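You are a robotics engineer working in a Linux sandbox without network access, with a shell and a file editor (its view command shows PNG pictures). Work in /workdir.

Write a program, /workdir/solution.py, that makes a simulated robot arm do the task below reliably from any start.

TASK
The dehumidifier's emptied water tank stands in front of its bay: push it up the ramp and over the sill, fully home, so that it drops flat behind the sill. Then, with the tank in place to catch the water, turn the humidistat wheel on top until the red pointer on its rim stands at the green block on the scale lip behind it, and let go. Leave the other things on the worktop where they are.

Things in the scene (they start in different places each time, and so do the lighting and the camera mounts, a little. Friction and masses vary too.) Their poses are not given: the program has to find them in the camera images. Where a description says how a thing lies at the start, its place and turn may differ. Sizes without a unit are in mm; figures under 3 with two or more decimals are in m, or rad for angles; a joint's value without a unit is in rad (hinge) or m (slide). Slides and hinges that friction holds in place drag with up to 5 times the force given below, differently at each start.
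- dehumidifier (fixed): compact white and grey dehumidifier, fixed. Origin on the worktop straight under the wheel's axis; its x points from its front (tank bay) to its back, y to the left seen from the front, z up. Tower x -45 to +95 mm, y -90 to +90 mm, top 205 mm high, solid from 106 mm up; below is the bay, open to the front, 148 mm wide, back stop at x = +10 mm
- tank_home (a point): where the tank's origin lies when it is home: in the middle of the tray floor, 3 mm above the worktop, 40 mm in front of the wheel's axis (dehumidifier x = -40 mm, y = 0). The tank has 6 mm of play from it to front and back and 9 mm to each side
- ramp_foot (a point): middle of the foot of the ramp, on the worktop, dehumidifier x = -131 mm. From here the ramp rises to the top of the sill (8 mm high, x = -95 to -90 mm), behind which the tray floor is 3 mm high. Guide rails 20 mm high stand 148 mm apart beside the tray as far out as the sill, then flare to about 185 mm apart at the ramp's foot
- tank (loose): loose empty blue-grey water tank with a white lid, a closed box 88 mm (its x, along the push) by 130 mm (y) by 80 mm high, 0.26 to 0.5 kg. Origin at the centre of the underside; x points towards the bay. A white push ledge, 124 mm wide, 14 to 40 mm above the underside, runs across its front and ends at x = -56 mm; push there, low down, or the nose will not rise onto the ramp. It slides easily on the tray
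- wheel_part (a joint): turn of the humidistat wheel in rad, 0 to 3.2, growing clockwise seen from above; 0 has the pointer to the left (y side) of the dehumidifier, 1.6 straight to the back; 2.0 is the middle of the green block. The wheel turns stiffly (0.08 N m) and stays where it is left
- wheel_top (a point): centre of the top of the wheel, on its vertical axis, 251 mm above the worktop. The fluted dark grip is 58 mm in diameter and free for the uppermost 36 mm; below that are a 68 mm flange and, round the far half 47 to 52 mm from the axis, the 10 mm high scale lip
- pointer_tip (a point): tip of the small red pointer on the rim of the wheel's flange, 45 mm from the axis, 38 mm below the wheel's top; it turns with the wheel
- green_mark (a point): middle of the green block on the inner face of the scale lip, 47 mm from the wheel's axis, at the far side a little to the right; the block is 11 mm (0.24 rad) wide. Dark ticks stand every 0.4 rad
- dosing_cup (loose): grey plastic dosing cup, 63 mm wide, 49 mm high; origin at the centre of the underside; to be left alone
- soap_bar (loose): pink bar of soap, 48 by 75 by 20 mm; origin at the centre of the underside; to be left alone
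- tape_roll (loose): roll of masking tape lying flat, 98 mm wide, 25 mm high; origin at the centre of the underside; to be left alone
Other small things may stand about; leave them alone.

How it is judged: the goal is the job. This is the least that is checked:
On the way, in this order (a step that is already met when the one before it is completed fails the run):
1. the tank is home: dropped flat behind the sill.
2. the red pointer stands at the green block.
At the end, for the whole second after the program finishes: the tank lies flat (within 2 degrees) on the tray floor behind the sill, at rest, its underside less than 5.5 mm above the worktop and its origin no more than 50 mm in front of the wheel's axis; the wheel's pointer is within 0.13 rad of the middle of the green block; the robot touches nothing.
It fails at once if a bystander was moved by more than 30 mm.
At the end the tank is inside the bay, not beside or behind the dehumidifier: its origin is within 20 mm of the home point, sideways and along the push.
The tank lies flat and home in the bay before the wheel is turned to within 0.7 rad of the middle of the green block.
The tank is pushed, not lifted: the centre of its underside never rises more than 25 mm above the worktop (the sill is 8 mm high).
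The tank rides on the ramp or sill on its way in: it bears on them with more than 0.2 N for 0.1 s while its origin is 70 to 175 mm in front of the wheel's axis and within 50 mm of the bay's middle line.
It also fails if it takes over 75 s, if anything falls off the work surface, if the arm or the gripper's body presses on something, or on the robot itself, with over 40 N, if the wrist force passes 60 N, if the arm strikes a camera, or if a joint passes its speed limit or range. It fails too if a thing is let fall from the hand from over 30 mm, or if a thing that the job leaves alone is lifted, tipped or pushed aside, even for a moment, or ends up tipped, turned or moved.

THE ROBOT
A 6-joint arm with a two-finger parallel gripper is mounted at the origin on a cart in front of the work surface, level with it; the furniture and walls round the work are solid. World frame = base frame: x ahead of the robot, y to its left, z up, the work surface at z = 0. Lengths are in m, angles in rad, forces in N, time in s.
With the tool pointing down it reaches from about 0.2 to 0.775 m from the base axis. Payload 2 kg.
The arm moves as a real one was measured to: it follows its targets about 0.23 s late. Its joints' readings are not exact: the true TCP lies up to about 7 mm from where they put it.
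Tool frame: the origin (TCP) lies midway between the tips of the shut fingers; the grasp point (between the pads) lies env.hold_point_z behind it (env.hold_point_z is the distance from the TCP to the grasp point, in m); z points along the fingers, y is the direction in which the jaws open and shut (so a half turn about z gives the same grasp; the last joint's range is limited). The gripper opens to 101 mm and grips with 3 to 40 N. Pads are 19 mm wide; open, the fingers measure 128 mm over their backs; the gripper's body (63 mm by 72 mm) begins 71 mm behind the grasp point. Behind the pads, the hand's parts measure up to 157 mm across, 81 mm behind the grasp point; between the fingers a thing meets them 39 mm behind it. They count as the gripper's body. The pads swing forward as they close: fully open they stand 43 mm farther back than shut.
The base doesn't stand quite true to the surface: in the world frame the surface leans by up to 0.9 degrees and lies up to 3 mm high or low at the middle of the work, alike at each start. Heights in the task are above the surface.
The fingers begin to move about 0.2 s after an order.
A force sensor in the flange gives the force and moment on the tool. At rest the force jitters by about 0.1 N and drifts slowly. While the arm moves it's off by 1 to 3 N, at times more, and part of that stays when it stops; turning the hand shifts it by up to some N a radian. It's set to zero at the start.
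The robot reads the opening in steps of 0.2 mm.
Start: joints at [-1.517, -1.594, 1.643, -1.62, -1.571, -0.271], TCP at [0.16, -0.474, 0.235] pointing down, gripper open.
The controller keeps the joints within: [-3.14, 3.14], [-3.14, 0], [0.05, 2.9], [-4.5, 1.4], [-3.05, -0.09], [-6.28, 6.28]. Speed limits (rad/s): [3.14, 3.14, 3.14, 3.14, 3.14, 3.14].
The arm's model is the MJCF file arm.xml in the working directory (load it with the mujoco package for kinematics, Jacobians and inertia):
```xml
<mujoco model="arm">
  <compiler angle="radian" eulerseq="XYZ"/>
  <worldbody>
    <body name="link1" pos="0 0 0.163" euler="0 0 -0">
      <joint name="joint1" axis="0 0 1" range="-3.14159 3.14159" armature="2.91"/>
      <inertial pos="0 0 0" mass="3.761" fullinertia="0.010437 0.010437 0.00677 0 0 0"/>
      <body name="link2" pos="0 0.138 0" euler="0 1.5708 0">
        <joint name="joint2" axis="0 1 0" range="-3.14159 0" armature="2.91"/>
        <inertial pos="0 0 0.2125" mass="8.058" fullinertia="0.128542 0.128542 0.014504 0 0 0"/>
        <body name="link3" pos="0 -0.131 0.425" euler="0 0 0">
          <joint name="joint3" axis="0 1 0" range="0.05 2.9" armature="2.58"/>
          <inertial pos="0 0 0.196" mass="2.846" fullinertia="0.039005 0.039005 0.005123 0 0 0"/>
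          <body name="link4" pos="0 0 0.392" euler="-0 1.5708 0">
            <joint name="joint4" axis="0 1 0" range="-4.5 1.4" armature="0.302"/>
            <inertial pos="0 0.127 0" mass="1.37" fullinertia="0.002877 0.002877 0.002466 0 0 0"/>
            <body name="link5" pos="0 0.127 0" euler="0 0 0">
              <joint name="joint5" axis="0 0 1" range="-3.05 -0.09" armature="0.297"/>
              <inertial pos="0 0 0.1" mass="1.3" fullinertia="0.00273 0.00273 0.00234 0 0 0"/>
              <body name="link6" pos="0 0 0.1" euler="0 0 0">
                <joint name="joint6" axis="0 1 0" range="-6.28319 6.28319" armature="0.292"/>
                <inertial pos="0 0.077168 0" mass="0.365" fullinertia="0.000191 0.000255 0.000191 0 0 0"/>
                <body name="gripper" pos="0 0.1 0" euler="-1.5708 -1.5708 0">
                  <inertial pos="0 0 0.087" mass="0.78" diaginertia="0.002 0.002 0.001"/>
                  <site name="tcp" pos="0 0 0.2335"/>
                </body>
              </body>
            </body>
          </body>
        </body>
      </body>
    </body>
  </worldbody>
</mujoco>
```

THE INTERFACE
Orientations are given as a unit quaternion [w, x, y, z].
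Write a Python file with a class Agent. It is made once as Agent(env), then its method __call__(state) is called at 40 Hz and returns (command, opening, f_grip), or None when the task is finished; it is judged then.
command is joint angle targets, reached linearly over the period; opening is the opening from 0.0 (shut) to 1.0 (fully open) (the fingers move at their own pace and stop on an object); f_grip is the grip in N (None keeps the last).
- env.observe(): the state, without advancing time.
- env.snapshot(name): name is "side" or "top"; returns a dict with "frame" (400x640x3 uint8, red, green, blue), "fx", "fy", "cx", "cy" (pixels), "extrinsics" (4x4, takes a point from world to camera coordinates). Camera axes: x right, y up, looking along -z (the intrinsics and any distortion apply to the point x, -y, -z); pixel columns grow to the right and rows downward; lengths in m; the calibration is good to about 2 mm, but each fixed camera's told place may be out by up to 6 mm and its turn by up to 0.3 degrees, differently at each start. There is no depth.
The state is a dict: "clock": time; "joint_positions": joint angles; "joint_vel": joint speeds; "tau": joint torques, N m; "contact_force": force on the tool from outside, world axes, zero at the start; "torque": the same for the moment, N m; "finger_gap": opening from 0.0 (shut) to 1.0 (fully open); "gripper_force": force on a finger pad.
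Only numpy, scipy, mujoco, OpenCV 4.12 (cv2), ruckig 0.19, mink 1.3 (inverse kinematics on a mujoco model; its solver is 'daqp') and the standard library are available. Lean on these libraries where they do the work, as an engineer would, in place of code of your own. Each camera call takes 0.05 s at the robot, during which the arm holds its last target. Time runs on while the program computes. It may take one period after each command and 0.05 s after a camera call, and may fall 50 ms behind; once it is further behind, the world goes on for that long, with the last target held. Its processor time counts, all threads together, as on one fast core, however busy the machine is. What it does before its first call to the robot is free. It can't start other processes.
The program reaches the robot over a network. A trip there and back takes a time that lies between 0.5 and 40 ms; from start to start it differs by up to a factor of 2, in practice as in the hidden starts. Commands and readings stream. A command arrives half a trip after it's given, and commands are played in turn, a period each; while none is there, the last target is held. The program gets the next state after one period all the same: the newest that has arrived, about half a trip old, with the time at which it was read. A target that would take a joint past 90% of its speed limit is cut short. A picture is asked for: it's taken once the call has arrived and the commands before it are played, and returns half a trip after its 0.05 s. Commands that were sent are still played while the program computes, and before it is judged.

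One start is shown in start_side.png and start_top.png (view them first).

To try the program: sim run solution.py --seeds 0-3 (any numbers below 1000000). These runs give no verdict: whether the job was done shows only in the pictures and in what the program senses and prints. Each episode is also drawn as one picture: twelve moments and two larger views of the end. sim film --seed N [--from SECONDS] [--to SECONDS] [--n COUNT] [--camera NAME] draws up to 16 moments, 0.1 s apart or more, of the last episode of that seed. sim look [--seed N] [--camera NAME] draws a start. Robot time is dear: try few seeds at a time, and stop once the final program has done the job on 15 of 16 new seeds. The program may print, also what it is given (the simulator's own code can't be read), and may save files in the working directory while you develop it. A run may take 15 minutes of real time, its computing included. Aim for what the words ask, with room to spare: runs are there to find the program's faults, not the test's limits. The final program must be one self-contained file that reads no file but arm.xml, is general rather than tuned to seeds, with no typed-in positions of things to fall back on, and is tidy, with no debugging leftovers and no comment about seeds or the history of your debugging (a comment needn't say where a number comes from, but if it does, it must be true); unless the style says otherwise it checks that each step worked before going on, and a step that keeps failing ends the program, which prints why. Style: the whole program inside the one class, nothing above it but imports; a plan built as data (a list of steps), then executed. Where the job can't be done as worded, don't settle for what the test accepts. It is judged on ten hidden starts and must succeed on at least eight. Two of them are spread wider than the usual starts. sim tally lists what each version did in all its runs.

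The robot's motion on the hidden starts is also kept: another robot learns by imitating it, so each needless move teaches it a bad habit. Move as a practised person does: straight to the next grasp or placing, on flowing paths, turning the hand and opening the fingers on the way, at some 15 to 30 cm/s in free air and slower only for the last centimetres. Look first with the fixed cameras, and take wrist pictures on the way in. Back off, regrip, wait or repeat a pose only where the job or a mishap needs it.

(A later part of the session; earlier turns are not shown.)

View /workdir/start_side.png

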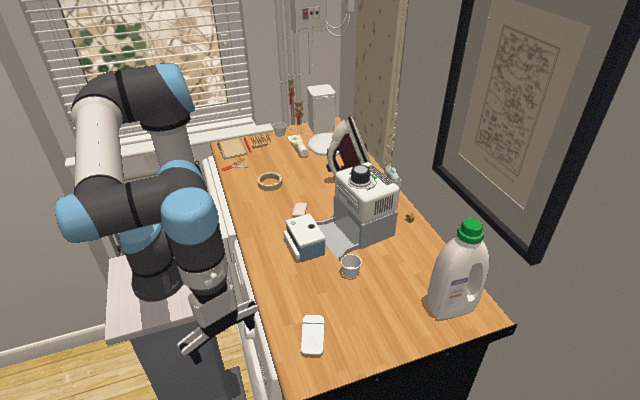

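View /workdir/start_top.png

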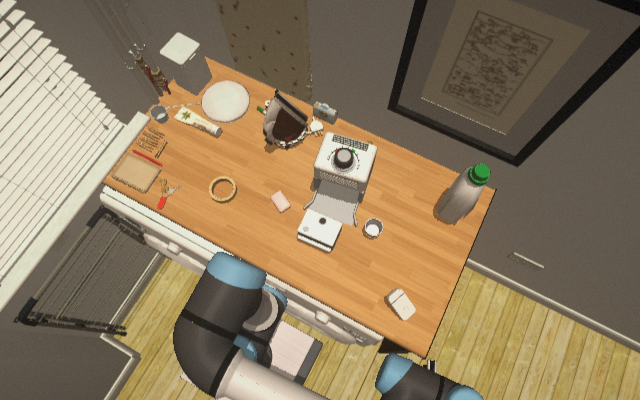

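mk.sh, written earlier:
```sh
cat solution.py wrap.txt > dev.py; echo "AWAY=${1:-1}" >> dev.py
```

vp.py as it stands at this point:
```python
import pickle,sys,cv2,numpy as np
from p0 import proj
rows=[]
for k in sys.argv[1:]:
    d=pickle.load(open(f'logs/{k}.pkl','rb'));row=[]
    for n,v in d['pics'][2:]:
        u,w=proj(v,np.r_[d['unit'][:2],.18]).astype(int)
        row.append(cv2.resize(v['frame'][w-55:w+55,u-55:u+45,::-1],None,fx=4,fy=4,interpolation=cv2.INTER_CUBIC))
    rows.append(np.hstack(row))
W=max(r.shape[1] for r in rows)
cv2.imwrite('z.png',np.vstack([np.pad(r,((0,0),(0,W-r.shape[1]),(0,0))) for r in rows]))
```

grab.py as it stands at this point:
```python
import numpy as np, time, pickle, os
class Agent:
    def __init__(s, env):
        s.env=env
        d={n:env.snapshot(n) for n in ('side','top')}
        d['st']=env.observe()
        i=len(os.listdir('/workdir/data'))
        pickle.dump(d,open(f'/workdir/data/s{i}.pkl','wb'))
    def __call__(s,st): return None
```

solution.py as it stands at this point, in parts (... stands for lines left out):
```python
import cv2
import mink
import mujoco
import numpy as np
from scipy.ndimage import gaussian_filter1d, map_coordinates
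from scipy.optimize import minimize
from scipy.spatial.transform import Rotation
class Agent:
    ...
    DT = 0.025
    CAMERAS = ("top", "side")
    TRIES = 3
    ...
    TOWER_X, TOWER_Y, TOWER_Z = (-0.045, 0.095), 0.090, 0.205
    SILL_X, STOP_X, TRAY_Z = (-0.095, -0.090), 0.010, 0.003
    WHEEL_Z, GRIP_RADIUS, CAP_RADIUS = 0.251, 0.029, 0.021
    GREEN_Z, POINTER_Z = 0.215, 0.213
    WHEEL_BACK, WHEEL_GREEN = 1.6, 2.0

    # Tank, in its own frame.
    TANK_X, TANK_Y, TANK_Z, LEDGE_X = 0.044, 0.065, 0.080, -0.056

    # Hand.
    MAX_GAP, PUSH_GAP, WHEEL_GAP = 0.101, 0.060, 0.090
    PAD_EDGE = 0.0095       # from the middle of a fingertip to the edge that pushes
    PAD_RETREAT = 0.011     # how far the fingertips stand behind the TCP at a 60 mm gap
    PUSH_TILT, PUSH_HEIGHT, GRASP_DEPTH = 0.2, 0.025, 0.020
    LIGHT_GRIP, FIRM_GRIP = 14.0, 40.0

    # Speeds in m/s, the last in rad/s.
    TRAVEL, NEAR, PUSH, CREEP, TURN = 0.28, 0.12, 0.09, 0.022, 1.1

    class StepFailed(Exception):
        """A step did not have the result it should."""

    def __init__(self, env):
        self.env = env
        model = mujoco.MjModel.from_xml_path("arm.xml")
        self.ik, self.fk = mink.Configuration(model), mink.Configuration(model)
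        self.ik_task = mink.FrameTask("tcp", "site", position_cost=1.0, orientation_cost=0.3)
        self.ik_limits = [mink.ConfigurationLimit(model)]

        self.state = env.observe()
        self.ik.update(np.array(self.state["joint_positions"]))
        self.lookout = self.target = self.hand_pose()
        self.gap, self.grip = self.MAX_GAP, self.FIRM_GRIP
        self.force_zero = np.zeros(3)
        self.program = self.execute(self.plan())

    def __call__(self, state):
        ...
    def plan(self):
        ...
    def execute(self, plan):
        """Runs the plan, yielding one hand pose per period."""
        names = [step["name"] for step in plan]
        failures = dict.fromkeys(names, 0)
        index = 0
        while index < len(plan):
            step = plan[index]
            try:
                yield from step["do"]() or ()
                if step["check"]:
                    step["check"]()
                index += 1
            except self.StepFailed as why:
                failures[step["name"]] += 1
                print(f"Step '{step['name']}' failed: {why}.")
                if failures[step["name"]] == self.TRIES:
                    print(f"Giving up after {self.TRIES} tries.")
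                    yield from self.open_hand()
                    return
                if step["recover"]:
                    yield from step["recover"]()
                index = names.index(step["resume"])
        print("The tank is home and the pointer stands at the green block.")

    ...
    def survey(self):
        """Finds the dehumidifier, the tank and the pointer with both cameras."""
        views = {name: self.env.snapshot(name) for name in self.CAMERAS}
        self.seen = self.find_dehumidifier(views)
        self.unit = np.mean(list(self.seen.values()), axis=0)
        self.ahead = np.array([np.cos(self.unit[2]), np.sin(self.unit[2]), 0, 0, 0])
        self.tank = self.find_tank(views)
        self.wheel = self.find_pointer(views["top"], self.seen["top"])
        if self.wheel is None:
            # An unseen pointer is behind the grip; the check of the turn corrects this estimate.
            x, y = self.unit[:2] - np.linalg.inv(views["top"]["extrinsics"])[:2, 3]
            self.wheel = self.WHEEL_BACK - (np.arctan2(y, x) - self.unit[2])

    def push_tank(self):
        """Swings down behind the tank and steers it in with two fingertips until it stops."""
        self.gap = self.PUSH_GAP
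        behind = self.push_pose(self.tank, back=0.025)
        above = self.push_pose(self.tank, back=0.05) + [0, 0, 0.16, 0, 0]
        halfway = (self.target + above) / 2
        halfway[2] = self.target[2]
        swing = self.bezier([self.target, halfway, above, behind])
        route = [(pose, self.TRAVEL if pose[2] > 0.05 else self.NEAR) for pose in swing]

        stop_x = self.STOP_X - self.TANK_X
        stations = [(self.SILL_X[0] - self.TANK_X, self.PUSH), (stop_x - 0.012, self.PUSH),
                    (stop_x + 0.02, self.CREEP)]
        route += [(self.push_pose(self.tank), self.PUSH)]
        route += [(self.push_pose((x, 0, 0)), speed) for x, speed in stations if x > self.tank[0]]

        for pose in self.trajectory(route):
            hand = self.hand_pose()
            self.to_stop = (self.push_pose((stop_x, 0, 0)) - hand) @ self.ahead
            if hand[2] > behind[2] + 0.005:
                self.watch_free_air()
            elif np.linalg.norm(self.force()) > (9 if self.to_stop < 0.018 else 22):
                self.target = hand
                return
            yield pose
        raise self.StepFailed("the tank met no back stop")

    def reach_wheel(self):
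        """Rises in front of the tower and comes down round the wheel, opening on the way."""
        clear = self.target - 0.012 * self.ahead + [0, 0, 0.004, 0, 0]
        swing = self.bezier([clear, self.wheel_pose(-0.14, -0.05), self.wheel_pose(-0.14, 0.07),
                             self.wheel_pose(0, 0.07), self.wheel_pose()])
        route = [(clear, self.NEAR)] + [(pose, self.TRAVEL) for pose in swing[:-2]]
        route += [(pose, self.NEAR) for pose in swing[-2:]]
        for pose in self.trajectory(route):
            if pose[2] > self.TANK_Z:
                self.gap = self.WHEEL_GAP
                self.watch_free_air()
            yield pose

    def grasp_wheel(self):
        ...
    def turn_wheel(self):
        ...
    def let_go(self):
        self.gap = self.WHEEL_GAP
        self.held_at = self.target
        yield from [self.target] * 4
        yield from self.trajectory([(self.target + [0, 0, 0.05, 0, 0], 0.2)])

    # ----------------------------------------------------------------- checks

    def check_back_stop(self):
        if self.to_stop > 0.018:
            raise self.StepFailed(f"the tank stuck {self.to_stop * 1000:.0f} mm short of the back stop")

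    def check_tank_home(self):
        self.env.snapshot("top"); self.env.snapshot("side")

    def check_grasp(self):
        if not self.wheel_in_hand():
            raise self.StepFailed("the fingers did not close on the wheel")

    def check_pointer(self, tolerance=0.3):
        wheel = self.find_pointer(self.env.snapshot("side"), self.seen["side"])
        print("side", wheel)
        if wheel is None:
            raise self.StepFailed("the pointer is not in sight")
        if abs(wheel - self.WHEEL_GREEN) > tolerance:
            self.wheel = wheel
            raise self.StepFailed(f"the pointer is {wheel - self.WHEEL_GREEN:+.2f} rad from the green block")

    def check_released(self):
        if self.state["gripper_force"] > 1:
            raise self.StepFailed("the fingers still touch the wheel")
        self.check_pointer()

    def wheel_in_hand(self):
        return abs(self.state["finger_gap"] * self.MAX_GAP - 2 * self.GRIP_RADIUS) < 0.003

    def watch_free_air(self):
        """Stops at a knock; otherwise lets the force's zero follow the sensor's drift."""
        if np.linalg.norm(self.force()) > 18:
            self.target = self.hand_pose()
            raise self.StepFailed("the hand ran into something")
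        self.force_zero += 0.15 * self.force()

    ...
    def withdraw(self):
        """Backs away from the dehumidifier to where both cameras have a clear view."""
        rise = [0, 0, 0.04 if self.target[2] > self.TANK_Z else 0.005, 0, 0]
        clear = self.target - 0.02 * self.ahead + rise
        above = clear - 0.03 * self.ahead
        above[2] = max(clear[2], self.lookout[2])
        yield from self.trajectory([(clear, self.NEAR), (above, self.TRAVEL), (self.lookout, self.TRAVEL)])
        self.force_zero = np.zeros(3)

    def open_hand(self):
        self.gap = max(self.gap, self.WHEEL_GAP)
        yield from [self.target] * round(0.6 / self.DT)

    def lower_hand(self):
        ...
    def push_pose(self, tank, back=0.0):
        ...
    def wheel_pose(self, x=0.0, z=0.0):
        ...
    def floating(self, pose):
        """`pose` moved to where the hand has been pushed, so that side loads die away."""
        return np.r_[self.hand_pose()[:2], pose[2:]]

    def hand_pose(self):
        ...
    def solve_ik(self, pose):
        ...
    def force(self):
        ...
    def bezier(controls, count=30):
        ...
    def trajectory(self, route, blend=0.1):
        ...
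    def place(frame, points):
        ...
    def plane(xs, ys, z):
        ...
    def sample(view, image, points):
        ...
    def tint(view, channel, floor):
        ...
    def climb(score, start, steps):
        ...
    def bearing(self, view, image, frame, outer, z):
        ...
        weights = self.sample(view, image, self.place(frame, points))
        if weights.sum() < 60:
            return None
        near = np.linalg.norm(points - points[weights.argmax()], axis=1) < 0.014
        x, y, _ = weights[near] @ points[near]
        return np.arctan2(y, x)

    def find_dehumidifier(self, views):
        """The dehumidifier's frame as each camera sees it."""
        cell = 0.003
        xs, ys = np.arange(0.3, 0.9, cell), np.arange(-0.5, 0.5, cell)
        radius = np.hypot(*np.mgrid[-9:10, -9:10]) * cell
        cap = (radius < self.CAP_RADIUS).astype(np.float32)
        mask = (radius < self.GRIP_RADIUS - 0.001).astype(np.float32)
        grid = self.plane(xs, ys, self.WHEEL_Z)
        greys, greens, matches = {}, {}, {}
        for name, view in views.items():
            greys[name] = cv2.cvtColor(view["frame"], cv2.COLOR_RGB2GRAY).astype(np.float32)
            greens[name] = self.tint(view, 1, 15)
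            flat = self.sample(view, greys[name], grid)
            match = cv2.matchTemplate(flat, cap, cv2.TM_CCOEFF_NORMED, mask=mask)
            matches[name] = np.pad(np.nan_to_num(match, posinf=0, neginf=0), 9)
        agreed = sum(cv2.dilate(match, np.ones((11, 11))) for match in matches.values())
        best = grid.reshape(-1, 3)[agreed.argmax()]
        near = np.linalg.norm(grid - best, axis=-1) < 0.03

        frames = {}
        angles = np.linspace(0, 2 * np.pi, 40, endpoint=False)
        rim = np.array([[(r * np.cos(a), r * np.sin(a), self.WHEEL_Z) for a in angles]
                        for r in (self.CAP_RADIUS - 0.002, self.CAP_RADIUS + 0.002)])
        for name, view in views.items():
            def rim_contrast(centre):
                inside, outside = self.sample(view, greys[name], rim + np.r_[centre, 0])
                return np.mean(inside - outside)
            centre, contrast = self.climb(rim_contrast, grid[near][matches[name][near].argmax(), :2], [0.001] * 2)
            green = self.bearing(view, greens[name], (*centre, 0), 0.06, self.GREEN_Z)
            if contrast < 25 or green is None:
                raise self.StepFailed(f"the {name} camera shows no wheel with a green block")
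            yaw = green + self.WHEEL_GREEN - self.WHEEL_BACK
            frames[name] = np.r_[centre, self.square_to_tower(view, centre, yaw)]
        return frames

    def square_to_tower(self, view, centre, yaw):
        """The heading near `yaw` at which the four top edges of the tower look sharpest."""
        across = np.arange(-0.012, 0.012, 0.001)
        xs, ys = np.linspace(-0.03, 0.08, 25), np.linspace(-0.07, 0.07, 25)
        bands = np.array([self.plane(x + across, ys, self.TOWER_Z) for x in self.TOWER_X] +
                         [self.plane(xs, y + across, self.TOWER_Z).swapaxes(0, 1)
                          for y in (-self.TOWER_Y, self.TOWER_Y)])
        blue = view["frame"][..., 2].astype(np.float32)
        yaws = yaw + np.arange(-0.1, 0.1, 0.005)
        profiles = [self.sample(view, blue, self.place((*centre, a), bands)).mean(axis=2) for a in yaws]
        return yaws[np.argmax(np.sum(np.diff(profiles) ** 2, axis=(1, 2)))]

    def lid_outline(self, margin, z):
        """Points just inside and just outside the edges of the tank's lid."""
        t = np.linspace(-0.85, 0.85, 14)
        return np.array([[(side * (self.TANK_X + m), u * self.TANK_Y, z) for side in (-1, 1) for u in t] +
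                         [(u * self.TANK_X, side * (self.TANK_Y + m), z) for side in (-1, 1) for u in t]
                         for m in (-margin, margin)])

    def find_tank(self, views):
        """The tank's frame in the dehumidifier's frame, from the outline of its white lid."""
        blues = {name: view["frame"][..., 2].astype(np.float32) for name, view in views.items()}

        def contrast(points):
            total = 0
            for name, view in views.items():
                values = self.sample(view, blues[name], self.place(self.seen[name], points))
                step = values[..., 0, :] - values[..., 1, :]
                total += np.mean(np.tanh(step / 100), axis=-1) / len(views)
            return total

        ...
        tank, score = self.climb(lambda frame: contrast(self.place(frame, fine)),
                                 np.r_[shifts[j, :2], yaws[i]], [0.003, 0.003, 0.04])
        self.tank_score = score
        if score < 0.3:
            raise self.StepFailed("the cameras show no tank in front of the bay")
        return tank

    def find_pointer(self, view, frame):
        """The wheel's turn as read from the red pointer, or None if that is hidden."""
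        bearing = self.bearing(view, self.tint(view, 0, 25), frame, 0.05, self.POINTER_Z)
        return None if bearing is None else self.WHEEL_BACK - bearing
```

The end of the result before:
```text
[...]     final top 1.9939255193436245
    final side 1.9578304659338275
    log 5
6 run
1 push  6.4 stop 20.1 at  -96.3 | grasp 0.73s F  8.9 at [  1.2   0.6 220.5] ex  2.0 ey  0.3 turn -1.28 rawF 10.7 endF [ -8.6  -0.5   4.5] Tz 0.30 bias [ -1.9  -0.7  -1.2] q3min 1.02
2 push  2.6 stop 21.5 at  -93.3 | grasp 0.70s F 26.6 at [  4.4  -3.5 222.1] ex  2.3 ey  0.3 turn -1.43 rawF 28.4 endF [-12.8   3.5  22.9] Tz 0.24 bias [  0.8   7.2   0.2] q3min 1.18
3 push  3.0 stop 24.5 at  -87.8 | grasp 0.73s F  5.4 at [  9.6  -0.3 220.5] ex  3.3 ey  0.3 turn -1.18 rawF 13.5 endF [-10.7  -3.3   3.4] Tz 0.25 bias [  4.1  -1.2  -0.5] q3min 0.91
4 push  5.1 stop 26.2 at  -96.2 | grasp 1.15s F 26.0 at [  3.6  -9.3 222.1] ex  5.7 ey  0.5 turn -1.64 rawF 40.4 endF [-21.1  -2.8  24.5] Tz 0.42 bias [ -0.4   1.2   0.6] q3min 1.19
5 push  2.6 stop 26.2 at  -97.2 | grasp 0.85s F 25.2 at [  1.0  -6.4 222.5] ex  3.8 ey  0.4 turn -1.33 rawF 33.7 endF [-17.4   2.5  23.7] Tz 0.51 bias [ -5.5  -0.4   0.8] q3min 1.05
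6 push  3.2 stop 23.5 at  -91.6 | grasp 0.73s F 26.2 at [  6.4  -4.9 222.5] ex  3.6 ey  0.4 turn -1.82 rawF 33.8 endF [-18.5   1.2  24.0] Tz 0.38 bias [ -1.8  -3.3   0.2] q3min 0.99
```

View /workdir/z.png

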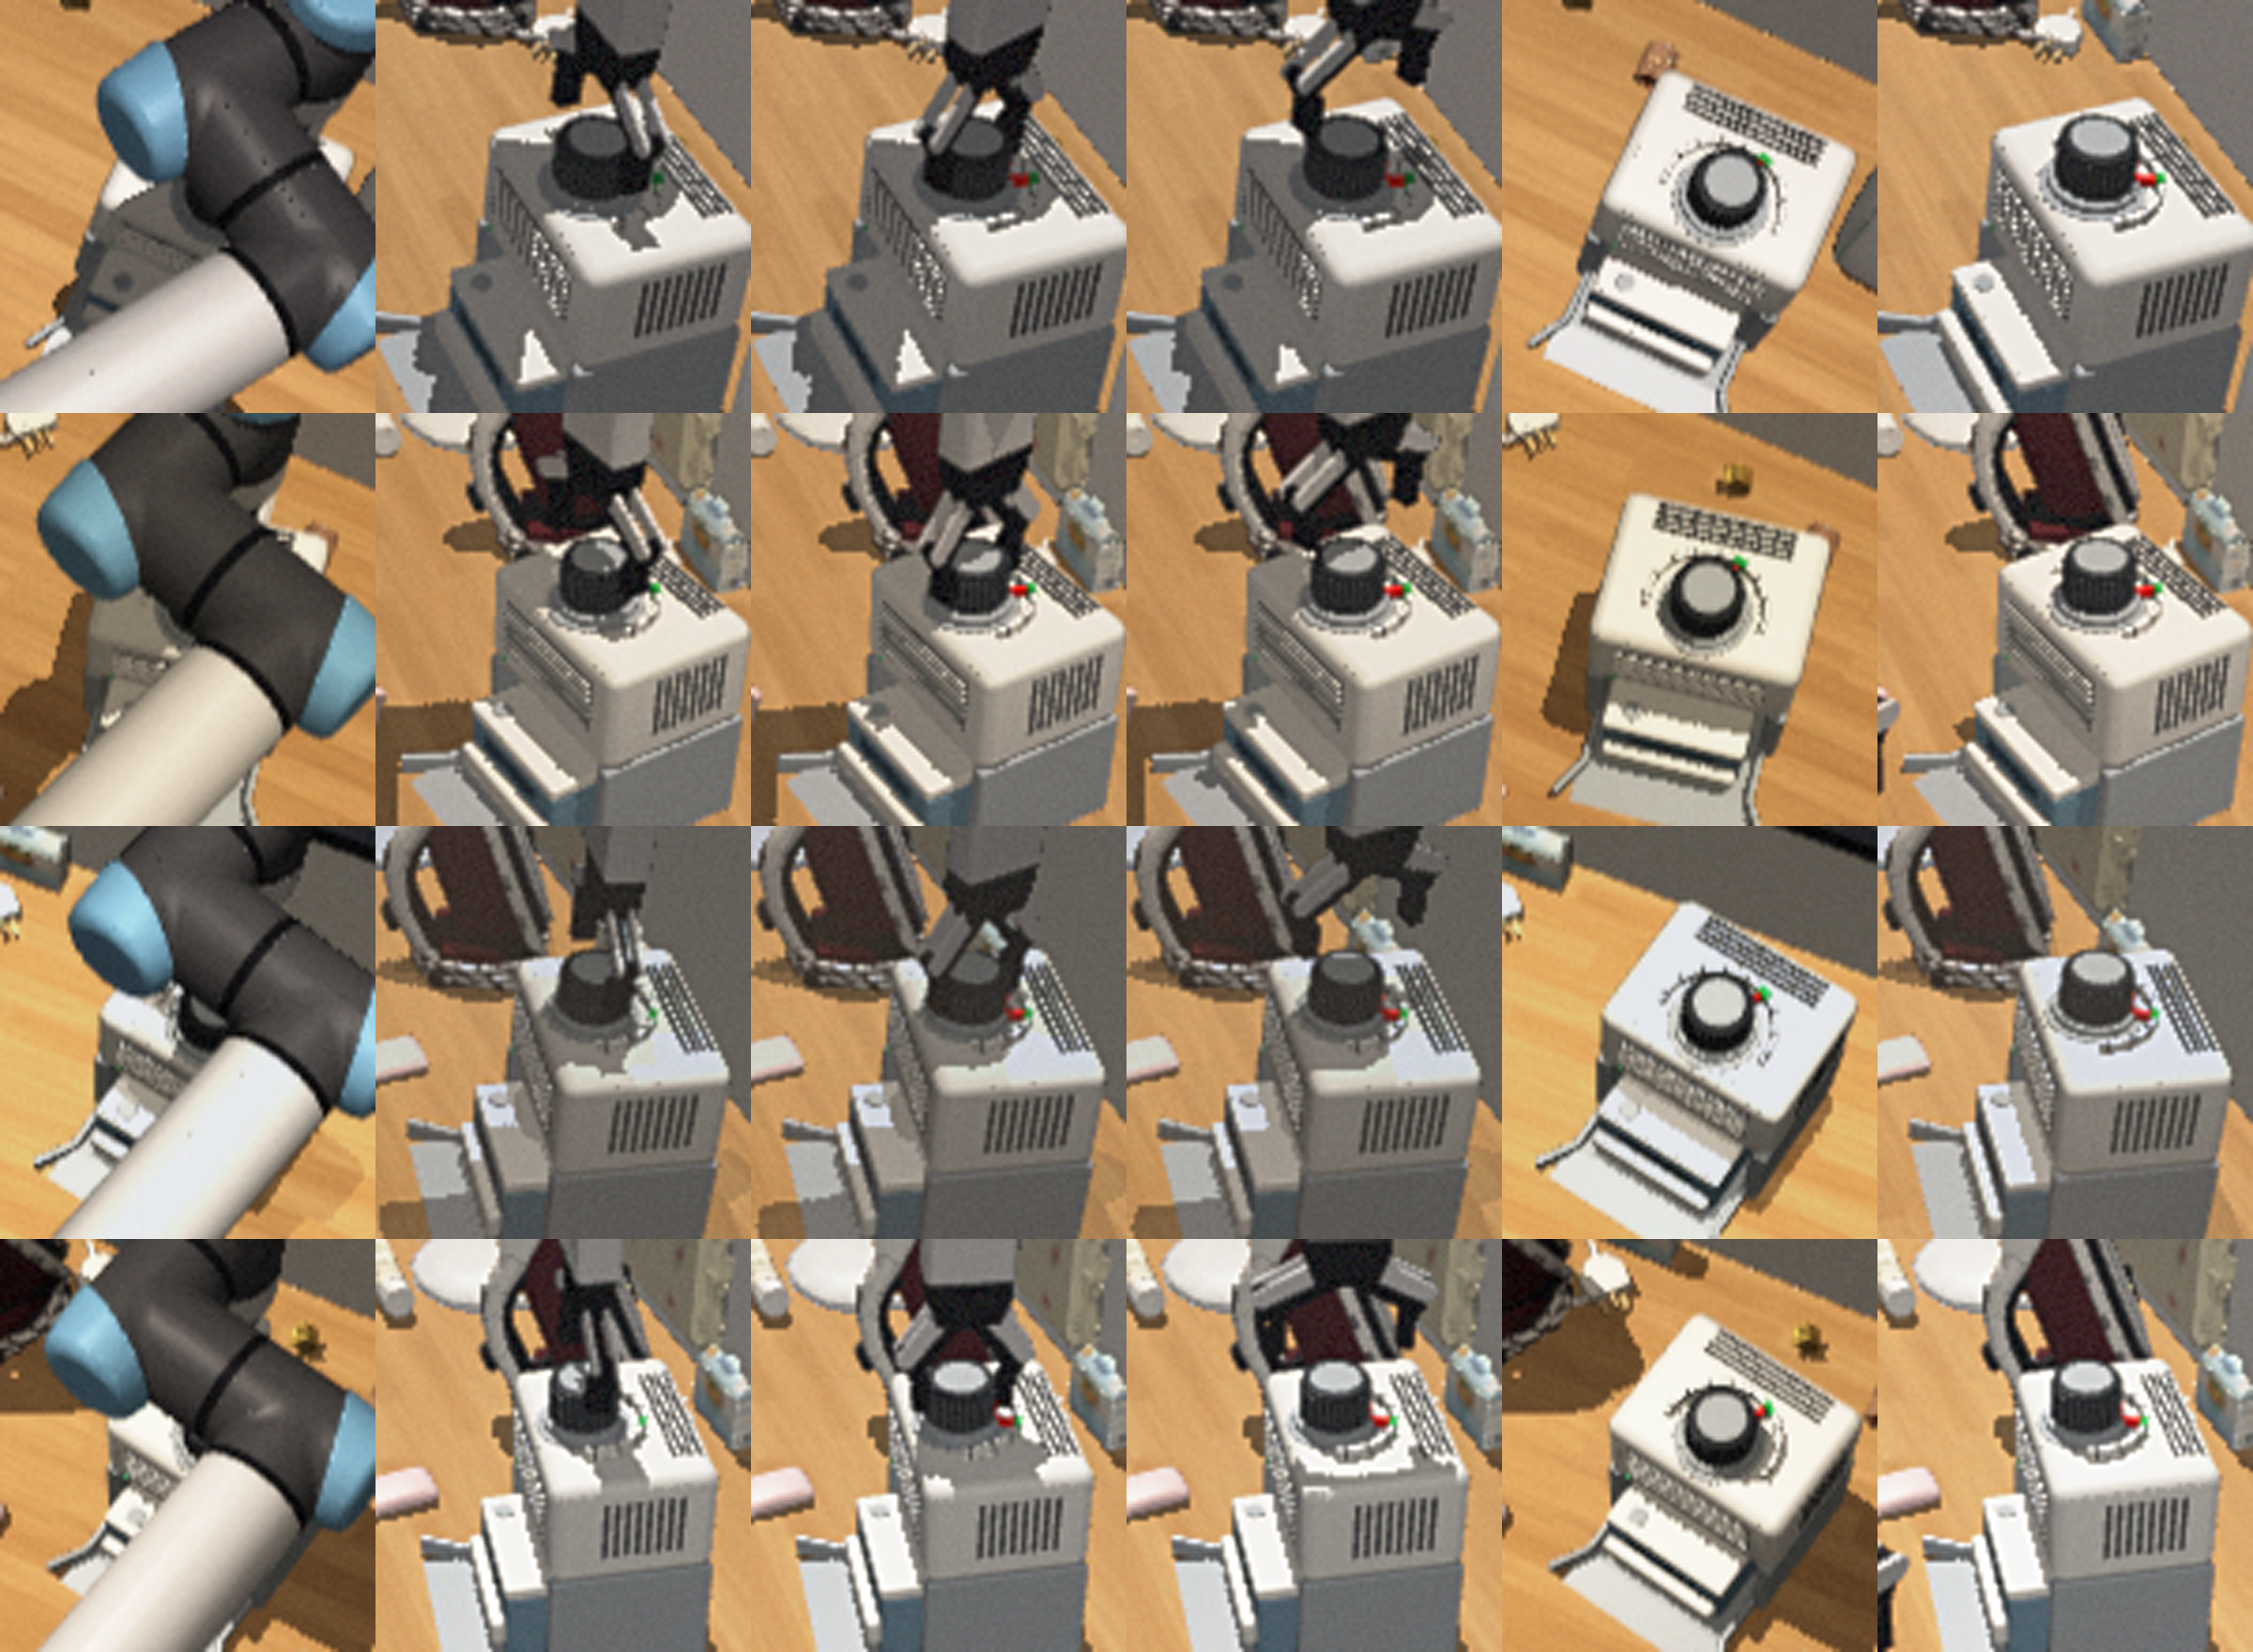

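```bash
cd /workdir; python - <<'E'
s=open('solution.py').read()
def rep(a,b):
    global s
    assert s.count(a)==1,a
    s=s.replace(a,b)
def between(a,b,new):
    global s
    i=s.index(a);j=s.index(b,i) if b else len(s);s=s[:i]+new+s[j:]
rep("PAD_EDGE = 0.0095       # from the middle of a fingertip to the edge that pushes","PAD_EDGE = 0.006        # how far ahead of its middle a fingertip meets the ledge")
rep("""                    yield from self.open_hand()
                    return""","""                    if self.gap == 0:
                        yield from self.let_go()
                    return""")
rep("""        if self.wheel is None:
            # An unseen pointer is behind the grip; the check of the turn corrects this estimate.
""","""        self.tolerance = 0.08
        if self.wheel is None:
            # An unseen pointer is behind the grip; a stricter check of the turn makes up for that.
            self.tolerance = 0.05
""")
between("        stop_x = self.STOP_X - self.TANK_X\n","        raise self.StepFailed(\"the tank met no",'''        stop_x = self.STOP_X - self.TANK_X
        stations = [self.tank, (self.SILL_X[0] - self.TANK_X, 0, 0), (stop_x - 0.014, 0, 0)]
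        route += [(self.push_pose(tank), self.PUSH) for tank in stations
                  if self.tank[0] <= tank[0] <= stations[-1][0]]
        route += [(self.push_pose((stop_x + 0.02, 0, 0)), self.CREEP)]

        at_stop = self.push_pose((stop_x, 0, 0))
        for pose in self.trajectory(route):
            hand = self.hand_pose()
            self.to_stop = (at_stop - hand) @ self.ahead
            stopped = self.to_stop < self.STOP_WINDOW and -self.force() @ self.ahead[:3] > self.STOP_FORCE
            if hand[2] > behind[2] + 0.005:
                self.watch_free_air()
            elif stopped or np.linalg.norm(self.force()) > self.JAM_FORCE:
                self.target = hand
                return
            yield pose
''')
rep("if self.to_stop > 0.018:","if self.to_stop > self.STOP_WINDOW:")
rep("np.linalg.norm(self.force()) > 18","np.linalg.norm(self.force()) > self.JAM_FORCE")
rep("""    # Speeds in""","""    # The back stop is a force of STOP_FORCE within STOP_WINDOW of where the cameras put it.
    STOP_WINDOW, STOP_FORCE, JAM_FORCE = 0.018, 8.0, 22.0

    # Speeds in""")
between("    def check_tank_home","    def check_grasp",'''    def check_tank_home(self):
        x = self.find_tank_in_bay(self.env.snapshot("side"), self.seen["side"])
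        if x is None or x - self.TANK_X < self.SILL_X[1]:
            raise self.StepFailed("the side camera does not show the tank behind the sill")

''')
between("    def check_pointer","    def wheel_in_hand",'''    def check_pointer(self):
        """A pointer that a finger hides is left to the check after letting go."""
        wheel = self.find_pointer(self.env.snapshot("side"), self.seen["side"])
        if wheel is not None:
            self.require_green(wheel, self.tolerance)

    def check_released(self):
        if self.state["gripper_force"] > 1:
            raise self.StepFailed("the fingers still touch the wheel")
        wheel = self.find_pointer(self.env.snapshot("side"), self.seen["side"])
        if wheel is None:
            self.wheel = self.WHEEL_GREEN - 0.6
            raise self.StepFailed("the pointer has not come round into the side camera's view")
        self.require_green(wheel, 0.11)

    def require_green(self, wheel, tolerance):
        if abs(wheel - self.WHEEL_GREEN) > tolerance:
            self.wheel = wheel
            raise self.StepFailed(f"the pointer is {wheel - self.WHEEL_GREEN:+.2f} rad from the green block")

''')
rep("so that side loads die away","so that loads on it die away")
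rep("np.r_[self.hand_pose()[:2], pose[2:]]","np.r_[self.hand_pose()[:3], pose[3:]]")
rep("self.gap = max(self.gap, self.WHEEL_GAP)","self.gap = self.WHEEL_GAP")
between("        def contrast(points):","    def find_pointer",'''        def in_view(points):
            return points[..., 0, :, 0] < self.TOWER_X[0] - 0.005

        def contrast(points):
            total = 0
            for name, view in views.items():
                values = self.sample(view, blues[name], self.place(self.seen[name], points))
                step = values[..., 0, :] - values[..., 1, :]
                total += np.mean(np.tanh(step / 100) * in_view(points), axis=-1) / len(views)
            return total

        shifts = self.plane(np.arange(-0.30, -0.03, 0.007), np.arange(-0.07, 0.071, 0.007), 0.0).reshape(-1, 3)
        yaws = np.arange(-0.45, 0.46, 0.09)
        coarse = self.lid_outline(0.006)[:, ::2]
        scores = np.array([contrast(self.place((0, 0, yaw), coarse) + shifts[:, None, None]) for yaw in yaws])
        i, j = np.unravel_index(scores.argmax(), scores.shape)
        fine = self.lid_outline(0.003)
        tank, score = self.climb(lambda frame: contrast(self.place(frame, fine)),
                                 np.r_[shifts[j, :2], yaws[i]], [0.003, 0.003, 0.04])
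        if score <= 0.25 * in_view(self.place(tank, fine)).mean():
            raise self.StepFailed("the cameras show no tank in front of the bay")
        return tank

    def find_tank_in_bay(self, view, frame):
        """The x of a tank between the rails, or None.

        Compares the white lid and ledge with the dark body next to them, as ratios,
        because the arm's shadow lies across the bay.
        """
        front, right, top = -self.TANK_X, -self.TANK_Y, self.TANK_Z
        pairs = [((front - 0.005, right + 0.003, z), (front + 0.005, right, z))
                 for z in np.linspace(0.020, 0.038, 10)]
        pairs += [((front + x, right + 0.002, top), (front + x, right, top - 0.014))
                  for x in np.linspace(0.004, 0.028, 10)]
        for y in np.linspace(-0.055, 0.055, 8):
            pairs += [((front + 0.004, y, top), (front, y, 0.062)),
                      ((front - 0.007, y, 0.040), (front, y, 0.052))]
        shifts = self.plane(np.arange(-0.10, -0.02, 0.001), np.arange(-0.012, 0.013, 0.002), self.TRAY_Z)
        shifts = shifts.reshape(-1, 3)
        red = np.log(view["frame"][..., 0].astype(np.float32) + 10)
        values = self.sample(view, red, self.place(frame, np.array(pairs) + shifts[:, None, None]))
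        scores = np.tanh(2 * (values[..., 0] - values[..., 1])).mean(axis=1)
        self.dbg = shifts[scores.argmax()], scores.max(), scores[shifts[:,0]<-.046].max()
        return shifts[scores.argmax(), 0] if scores.max() > 0.2 else None

''')
rep("def lid_outline(self, margin, z):","def lid_outline(self, margin):")
rep("        t = np.linspace(-0.85, 0.85, 14)\n","        t, z = np.linspace(-0.85, 0.85, 14), self.TANK_Z\n")
open('solution.py','w').write(s)
E
cat > tp2.py <<'E'
import pickle,glob,time,numpy as np,cv2,sys
from solution import Agent
np.set_printoptions(suppress=True,precision=4)
class Env:
    def __init__(s,d):s.d=d
    def observe(s):return s.d['st']
    def snapshot(s,n):return s.d[n]
a=Agent(Env(pickle.load(open('data/s0.pkl','rb'))))
for k in sys.argv[1:]:
    d=pickle.load(open(f'logs/{k}.pkl','rb'));a.seen=d['seen'];P=d['pics'];print('log',k)
    for n,v in P[2:]:
        if n=='side': a.find_tank_in_bay(v,a.seen['side']);print('   home',a.dbg)
    a.find_tank_in_bay(P[1][1],a.seen['side']);print('   empty',a.dbg)
    t=a.find_tank(dict(P[:2]));f=np.r_[a.place(a.seen['side'],np.r_[t[:2],0])[:2],a.seen['side'][2]+t[2]];f[:2]=a.place(f,np.array([.06,0,0]))[:2]
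    a.find_tank_in_bay(P[1][1],f);print('   at -0.06',a.dbg)
    try: print('   lid fit at home',a.find_tank(dict(P[-2:])))
    except Exception as e: print('   ',e)
E
python tp2.py 0 1 2 3 4 5 6
```

```text
log 0
   home (array([-0.031,  0.008,  0.003]), np.float32(0.91069156), np.float32(0.5086865))
   home (array([-0.032,  0.004,  0.003]), np.float32(0.9388267), np.float32(0.49891698))
   empty (array([-0.087,  0.006,  0.003]), np.float32(0.110571586), np.float32(0.110571586))
   at -0.06 (array([-0.059, -0.002,  0.003]), np.float32(0.9032523), np.float32(0.9032523))
    the cameras show no tank in front of the bay
log 1
   home (array([-0.032,  0.   ,  0.003]), np.float32(0.884997), np.float32(0.13147621))
   home (array([-0.032,  0.   ,  0.003]), np.float32(0.88411593), np.float32(0.14758039))
   home (array([-0.032,  0.   ,  0.003]), np.float32(0.88059676), np.float32(0.15871571))
   home (array([-0.031,  0.004,  0.003]), np.float32(0.95028144), np.float32(0.49906382))
   empty (array([-0.094,  0.006,  0.003]), np.float32(0.15667981), np.float32(0.15667981))
   at -0.06 (array([-0.058,  0.   ,  0.003]), np.float32(0.94836307), np.float32(0.94836307))
   lid fit at home [-0.0323  0.0019 -0.0106]
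log 2
   home (array([-0.034,  0.002,  0.003]), np.float32(0.9439926), np.float32(0.3784568))
   home (array([-0.034,  0.002,  0.003]), np.float32(0.93999714), np.float32(0.38194528))
   home (array([-0.033,  0.002,  0.003]), np.float32(0.93238777), np.float32(0.31619123))
   home (array([-0.034,  0.002,  0.003]), np.float32(0.9407429), np.float32(0.33614364))
   empty (array([-0.039,  0.012,  0.003]), np.float32(0.37118596), np.float32(0.1969701))
   at -0.06 (array([-0.059,  0.   ,  0.003]), np.float32(0.9339942), np.float32(0.9339942))
   lid fit at home [-0.0327  0.0017  0.0018]
log 3
   home (array([-0.033,  0.   ,  0.003]), np.float32(0.87738186), np.float32(0.33555338))
   home (array([-0.033,  0.   ,  0.003]), np.float32(0.8857784), np.float32(0.3306238))
   home (array([-0.033,  0.   ,  0.003]), np.float32(0.8900016), np.float32(0.33106905))
   home (array([-0.033,  0.002,  0.003]), np.float32(0.9052255), np.float32(0.51927346))
   empty (array([-0.021, -0.012,  0.003]), np.float32(0.2650234), np.float32(0.11994088))
   at -0.06 (array([-0.06 , -0.004,  0.003]), np.float32(0.7444844), np.float32(0.7444844))
   lid fit at home [-0.033   0.0013 -0.0048]
log 4
   home (array([-0.032,  0.   ,  0.003]), np.float32(0.93429685), np.float32(0.54564637))
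   home (array([-0.032,  0.   ,  0.003]), np.float32(0.9334007), np.float32(0.54669243))
   home (array([-0.032,  0.002,  0.003]), np.float32(0.9329537), np.float32(0.54640347))
   home (array([-0.032,  0.   ,  0.003]), np.float32(0.92512184), np.float32(0.5349186))
   empty (array([-0.087, -0.012,  0.003]), np.float32(0.11714836), np.float32(0.11714836))
   at -0.06 (array([-0.055, -0.008,  0.003]), np.float32(0.5549128), np.float32(0.5549128))
   lid fit at home [-0.053   0.0036  0.0286]
log 5
   home (array([-0.033,  0.   ,  0.003]), np.float32(0.9309304), np.float32(0.34550422))
   home (array([-0.033,  0.   ,  0.003]), np.float32(0.9328382), np.float32(0.29205295))
   home (array([-0.033,  0.   ,  0.003]), np.float32(0.934239), np.float32(0.27370596))
   home (array([-0.033,  0.   ,  0.003]), np.float32(0.93851733), np.float32(0.47445256))
   empty (array([-0.047, -0.012,  0.003]), np.float32(0.31307483), np.float32(0.31307483))
   at -0.06 (array([-0.059, -0.004,  0.003]), np.float32(0.94435567), np.float32(0.94435567))
   lid fit at home [-0.0328  0.0028 -0.0028]
log 6
   home (array([-0.033, -0.002,  0.003]), np.float32(0.93121505), np.float32(0.34324318))
   home (array([-0.033, -0.002,  0.003]), np.float32(0.9274295), np.float32(0.37292564))
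   home (array([-0.033, -0.002,  0.003]), np.float32(0.9273031), np.float32(0.37559274))
   home (array([-0.033, -0.002,  0.003]), np.float32(0.945979), np.float32(0.53104925))
   empty (array([-0.094, -0.006,  0.003]), np.float32(0.114272274), np.float32(0.114272274))
   at -0.06 (array([-0.06 , -0.006,  0.003]), np.float32(0.786595), np.float32(0.786595))
   lid fit at home [-0.0328  0.0014 -0.0052]
```

```bash
cd /workdir; python - <<'E'
s=open('solution.py').read()
def rep(a,b):
    global s
    assert s.count(a)==1,a
    s=s.replace(a,b)
rep("""        def in_view(points):
            return points[..., 0, :, 0] < self.TOWER_X[0] - 0.005

""","")
rep("np.tanh(step / 100) * in_view(points), axis","np.tanh(step / 100), axis")
rep("if score <= 0.25 * in_view(self.place(tank, fine)).mean():","if score < 0.25:")
rep("np.arange(-0.30, -0.03, 0.007)","np.arange(-0.30, -0.09, 0.007)")
rep("        self.dbg = shifts[scores.argmax()], scores.max(), scores[shifts[:,0]<-.046].max()\n","")
rep("scores.max() > 0.2 else","scores.max() > 0.5 else")
rep("        self.tank = self.find_tank(views)\n","""        x = self.find_tank_in_bay(views["side"], self.seen["side"]) if self.pushed else None
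        self.tank = self.find_tank(views) if x is None else np.array([x, 0, 0])
""")
rep("        self.force_zero = np.zeros(3)\n        self.program","        self.force_zero = np.zeros(3)\n        self.pushed = False\n        self.program")
rep("        self.gap = self.PUSH_GAP\n","        self.gap, self.pushed = self.PUSH_GAP, True\n")
open('solution.py','w').write(s)
E
cat > f1.txt <<'E'
B2=Agent
class Agent(B2):
    # false jam on the ramp, then a false back stop with the tank still on the sill; hidden pointer
    n=0
    def push_tank(s):
        s.n+=1; print('tank',s.tank.round(3))
        lim={1:.075,2:.026}.get(s.n,-1)
        for p in B2.push_tank(s):
            if s.to_stop<lim:
                s.target=s.hand_pose()
                if s.n==2: s.to_stop=0.
                return
            yield p
    def find_pointer(s,v,f):
        r=B2.find_pointer(s,v,f); print('  pointer',r)
        return None if f is s.seen['top'] and s.tail is None else r
E
cat > f2.txt <<'E'
B2=Agent
class Agent(B2):
    # wheel slips and the held check is blind; the first grasp is declared bad
    n=0
    def survey(s):
        B2.survey(s); s.wheel+=.3
    def check_pointer(s): pass
    def check_grasp(s):
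        s.n+=1
        if s.n==1: raise s.StepFailed('injected')
E
sh mk.sh; cat dev.py f1.txt > d1.py; cat dev.py f2.txt > d2.py; sim run d1.py --seeds 11; sim run d2.py --seeds 8
```

```text
seed 11: ran (31.51 s, 0.05 s of it while the program computed)
  peaks (forces smoothed over 0.04 s; joint_speed as a share of its limit): {'wrist_N': 28.88, 'joint_speed': 0.36}
  printed:
      pointer 0.8687949352866103
    tank [-0.195  0.012 -0.09 ]
    Step 'push tank' failed: the tank stuck 73 mm short of the back stop.
      pointer 0.867569865355473
    tank [-0.111  0.005  0.02 ]
    Step 'reach wheel' failed: the side camera does not show the tank behind the sill.
      pointer 0.868965221858105
    tank [-0.055  0.     0.   ]
      pointer 1.6877921835457568
    Step 'turn wheel' failed: the pointer is -0.31 rad from the green block.
      pointer 1.9711513331685981
      pointer 2.026862452986228
    The tank is home and the pointer stands at the green block.
    done at 27.77 unit [ 0.635 -0.043 -0.202] tank [-0.055  0.     0.   ] to_stop -0.0047
      pointer 2.037206281304682
    final top 2.037206281304682
      pointer 2.0277842909726704
    final side 2.0277842909726704
    log 7
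seed 11 drawn, picture: /workdir/pics/film_23_11.png
1 run
seed 8: ran (20.13 s, 0.05 s of it while the program computed)
  peaks (forces smoothed over 0.04 s; joint_speed as a share of its limit): {'wrist_N': 24.37, 'joint_speed': 0.41}
  printed:
    Step 'grasp wheel' failed: injected.
    Step 'let go' failed: the pointer is -0.30 rad from the green block.
    The tank is home and the pointer stands at the green block.
    done at 16.16 unit [0.655 0.051 0.12 ] tank [-0.189 -0.005 -0.027] to_stop -0.0013
    final top 1.9875535633298536
    final side 1.985100421999382
    log 8
seed 8 drawn, picture: /workdir/pics/film_24_8.png
1 run
```

```bash
cd /workdir; python - <<'E'
s=open('solution.py').read()
i=s.index("    def find_dehumidifier");j=s.index("    def square_to_tower")
s=s[:i]+'''    def find_dehumidifier(self, views):
        """The dehumidifier's frame as each camera sees it."""
        centres = self.find_wheel(views)
        greens = [self.bearing(view, self.tint(view, 1, 15), (*centres[name], 0), 0.06, self.GREEN_Z)
                  for name, view in views.items()]
        greens = [green for green in greens if green is not None]
        if not greens:
            raise self.StepFailed("the cameras show no green block beside the wheel")
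        yaw = np.mean(greens) + self.WHEEL_GREEN - self.WHEEL_BACK
        return {name: np.r_[centres[name], self.square_to_tower(view, centres[name], yaw)]
                for name, view in views.items()}

    def find_wheel(self, views):
        """The wheel's axis as each camera sees it, from the pale cap inside the dark grip."""
        cell, half = 0.003, 9
        grid = self.plane(np.arange(0.3, 0.9, cell), np.arange(-0.5, 0.5, cell), self.WHEEL_Z)
        radius = np.hypot(*np.mgrid[-half:half + 1, -half:half + 1]) * cell
        cap = (radius < self.CAP_RADIUS).astype(np.float32)
        mask = (radius < self.GRIP_RADIUS - 0.001).astype(np.float32)
        greys, matches = {}, {}
        for name, view in views.items():
            greys[name] = cv2.cvtColor(view["frame"], cv2.COLOR_RGB2GRAY).astype(np.float32)
            match = cv2.matchTemplate(self.sample(view, greys[name], grid), cap, cv2.TM_CCOEFF_NORMED, mask=mask)
            matches[name] = np.pad(np.nan_to_num(match, posinf=0, neginf=0), half)
        # The dilation allows for the error in each camera's told pose.
        agreed = sum(cv2.dilate(match, np.ones((11, 11))) for match in matches.values())
        near = np.linalg.norm(grid - grid.reshape(-1, 3)[agreed.argmax()], axis=-1) < 0.03

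        angles = np.linspace(0, 2 * np.pi, 40, endpoint=False)
        rim = np.array([[(r * np.cos(a), r * np.sin(a), self.WHEEL_Z) for a in angles]
                        for r in (self.CAP_RADIUS - 0.002, self.CAP_RADIUS + 0.002)])
        centres = {}
        for name, view in views.items():
            def rim_contrast(centre):
                inside, outside = self.sample(view, greys[name], rim + np.r_[centre, 0])
                return np.mean(inside - outside)
            start = grid[near][matches[name][near].argmax(), :2]
            centres[name], contrast = self.climb(rim_contrast, start, [0.001, 0.001])
            if contrast < 25:
                raise self.StepFailed(f"the {name} camera shows no wheel")
        return centres

'''+s[j:]
open('solution.py','w').write(s)
E
cat > kin.py <<'E'
import pickle,numpy as np,itertools,cv2,re
src=open('solution.py').read().replace("        near = np.linalg.norm(grid - grid","        print('agree',agreed.max().round(2),agreed[np.linalg.norm(grid-grid.reshape(-1,3)[agreed.argmax()],axis=-1)>.06].max().round(2),end=' ')\n        near = np.linalg.norm(grid - grid").replace("            if contrast < 25","            print(round(contrast),end=' ')\n            if contrast < 25")
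exec(src)
class Env:
    def __init__(s,d):s.d=d
    def observe(s):return s.d['st']
    def snapshot(s,n):return s.d[n]
for i in range(12):
  for g in (1,.55,1.3):
    d=pickle.load(open(f'data/s{i}.pkl','rb'))
    for n in('top','side'): d[n]['frame']=np.clip(d[n]['frame']*float(g),0,255).astype(np.uint8)
    a=Agent(Env(d));a.survey();print(a.unit.round(3),a.tank.round(3),round(a.wheel,2),a.tolerance,end=' | ')
  print()
d=pickle.load(open('data/s0.pkl','rb'))
for x,y,yaw in itertools.product((.56,.74),(-.3,.14),(-.4,.4)):
    a=Agent(Env(d));a.unit=np.array([x,y,yaw]);a.ahead=np.array([np.cos(yaw),np.sin(yaw),0,0,0]);a.tank=np.array([-.205,.02,.15]);a.wheel=0;Q=[];E=[]
    st=dict(d['st']);st['contact_force']=np.zeros(3);a.state=st
    for f in(a.push_tank,a.reach_wheel,a.turn_wheel,a.let_go):
        for p in f():
            a.target=np.array(p);st['joint_positions']=a.solve_ik(a.target);Q.append(st['joint_positions']);E.append(np.abs(a.hand_pose()-p)[:3].max())
            if f==a.push_tank and a.to_stop<0:break
    Q=np.array(Q);print(x,y,yaw,'vmax',np.abs(np.diff(Q,axis=0)).max().round(3)*40,'err',round(max(E),4),Q.min(0).round(2),Q.max(0).round(2))
E
python kin.py
```

```text
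agree 1.73 1.18 93 67 [ 0.631 -0.06   0.201] [-0.194 -0.003 -0.023] 0.55 0.08 | agree 1.73 1.18 51 37 [ 0.631 -0.06   0.2  ] [-0.194 -0.004 -0.024] 0.55 0.08 | agree 1.74 1.2 120 87 [ 0.631 -0.06   0.202] [-0.194 -0.003 -0.025] 0.54 0.08 | 
agree 1.77 1.24 91 67 [ 0.688 -0.022 -0.211] [-0.188  0.011  0.062] 0.55 0.08 | agree 1.77 1.24 50 37 [ 0.688 -0.022 -0.21 ] [-0.188  0.011  0.058] 0.55 0.08 | agree 1.77 1.23 119 88 [ 0.688 -0.022 -0.211] [-0.188  0.011  0.065] 0.56 0.08 | 
agree 1.8 1.2 98 83 [ 0.639 -0.001 -0.179] [-0.192  0.005 -0.126] 0.35 0.08 | agree 1.8 1.21 54 46 [ 0.639 -0.001 -0.179] [-0.191  0.005 -0.122] 0.34 0.08 | agree 1.79 1.22 128 98 [ 0.639 -0.001 -0.179] [-0.191  0.004 -0.12 ] 0.34 0.08 | 
agree 1.79 1.26 96 80 [ 0.643 -0.223  0.04 ] [-0.197 -0.004 -0.092] 0.69 0.08 | agree 1.79 1.26 53 44 [ 0.643 -0.223  0.039] [-0.196 -0.004 -0.088] 0.69 0.08 | agree 1.79 1.24 124 104 [ 0.643 -0.223  0.043] [-0.197 -0.003 -0.096] 0.69 0.08 | 
agree 1.77 1.26 109 73 [ 0.696 -0.069 -0.185] [-0.19  -0.006 -0.063] 0.8 0.08 | agree 1.77 1.26 60 40 [ 0.696 -0.069 -0.186] [-0.19  -0.006 -0.07 ] 0.8 0.08 | agree 1.77 1.23 136 95 [ 0.696 -0.069 -0.184] [-0.19  -0.005 -0.069] 0.81 0.08 | 
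agree 1.82 1.23 107 85 [ 0.68  -0.076 -0.091] [-0.196 -0.005 -0.108] 0.17 0.08 | agree 1.82 1.23 59 47 [ 0.68  -0.076 -0.092] [-0.196 -0.004 -0.117] 0.16 0.08 | agree 1.8 1.24 133 100 [ 0.68  -0.076 -0.093] [-0.196 -0.005 -0.113] 0.16 0.08 | 
agree 1.81 1.3 84 81 [ 0.658 -0.142 -0.056] [-0.188  0.001 -0.043] 0.65 0.08 | agree 1.8 1.3 46 44 [ 0.658 -0.142 -0.055] [-0.188  0.001 -0.044] 0.65 0.08 | agree 1.81 1.31 109 105 [ 0.658 -0.142 -0.055] [-0.188  0.001 -0.042] 0.65 0.08 | 
agree 1.84 1.22 92 75 [ 0.615  0.06  -0.122] [-0.194  0.008  0.079] 0.74 0.08 | agree 1.84 1.22 50 41 [ 0.615  0.06  -0.123] [-0.194  0.008  0.08 ] 0.73 0.08 | agree 1.82 1.24 119 80 [ 0.615  0.06  -0.121] [-0.194  0.008  0.078] 0.74 0.08 | 
agree 1.77 1.22 105 84 [ 0.668 -0.083  0.125] [-0.19   0.011  0.105] 0.14 0.08 | agree 1.77 1.22 58 46 [ 0.668 -0.083  0.123] [-0.19   0.01   0.102] 0.14 0.08 | agree 1.75 1.22 116 95 [ 0.668 -0.083  0.126] [-0.19   0.011  0.1  ] 0.13 0.08 | 
agree 1.83 1.19 105 73 [0.654 0.051 0.121] [-0.189 -0.006 -0.02 ] 0.19 0.08 | agree 1.82 1.19 58 40 [0.654 0.051 0.121] [-0.189 -0.005 -0.025] 0.19 0.08 | agree 1.82 1.2 132 91 [0.654 0.051 0.121] [-0.189 -0.006 -0.022] 0.19 0.08 | 
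agree 1.77 1.26 85 62 [ 0.619 -0.181 -0.156] [-0.192 -0.013  0.088] 0.45 0.08 | agree 1.77 1.26 47 34 [ 0.619 -0.181 -0.154] [-0.192 -0.012  0.088] 0.45 0.08 | agree 1.78 1.24 110 81 [ 0.619 -0.181 -0.156] [-0.193 -0.013  0.088] 0.44 0.08 | 
agree 1.82 1.25 94 66 [ 0.635 -0.043 -0.203] [-0.195  0.012 -0.085] 0.87 0.08 | agree 1.82 1.25 52 36 [ 0.635 -0.043 -0.202] [-0.195  0.013 -0.089] 0.88 0.08 | agree 1.82 1.2 122 86 [ 0.635 -0.043 -0.204] [-0.195  0.012 -0.084] 0.87 0.08 | 
0.56 -0.3 -0.4 vmax 1.1600000000000001 err 0.0 [-1.52 -2.14  1.17 -2.49 -1.57 -0.86] [-0.7  -1.26  2.58 -1.48 -1.42  1.7 ]
0.56 -0.3 0.4 vmax 1.12 err 0.0 [-1.52 -1.66  1.17 -2.25 -1.57 -1.91] [-0.7  -1.26  2.06 -1.48 -1.37  0.9 ]
0.56 0.14 -0.4 vmax 1.56 err 0.0 [-1.52 -2.48  1.35 -2.47 -1.7  -0.44] [ 0.49 -1.4   2.42 -1.43 -1.54  2.41]
0.56 0.14 0.4 vmax 1.2 err 0.0 [-1.52 -2.43  1.35 -2.48 -1.57 -1.25] [ 0.01 -1.4   2.66 -1.51 -1.39  1.61]
0.74 -0.3 -0.4 vmax 1.6400000000000001 err 0.0 [-1.52 -1.81  0.06 -2.49 -1.57 -0.43] [-0.55 -0.6   2.21 -1.03 -1.49  1.85]
0.74 -0.3 0.4 vmax 1.4000000000000001 err 0.0 [-1.52 -1.6   0.08 -2.18 -1.57 -1.59] [-0.55 -0.61  1.75 -1.04 -1.37  1.05]
0.74 0.14 -0.4 vmax 1.2 err 0.0 [-1.52 -2.14  0.62 -2.45 -1.68 -0.3 ] [ 0.31 -0.9   2.14 -1.29 -1.56  2.41]
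0.74 0.14 0.4 vmax 1.32 err 0.0 [-1.52 -2.    0.62 -2.45 -1.57 -0.87] [ 0.01 -0.9   2.28 -1.29 -1.42  1.61]
```

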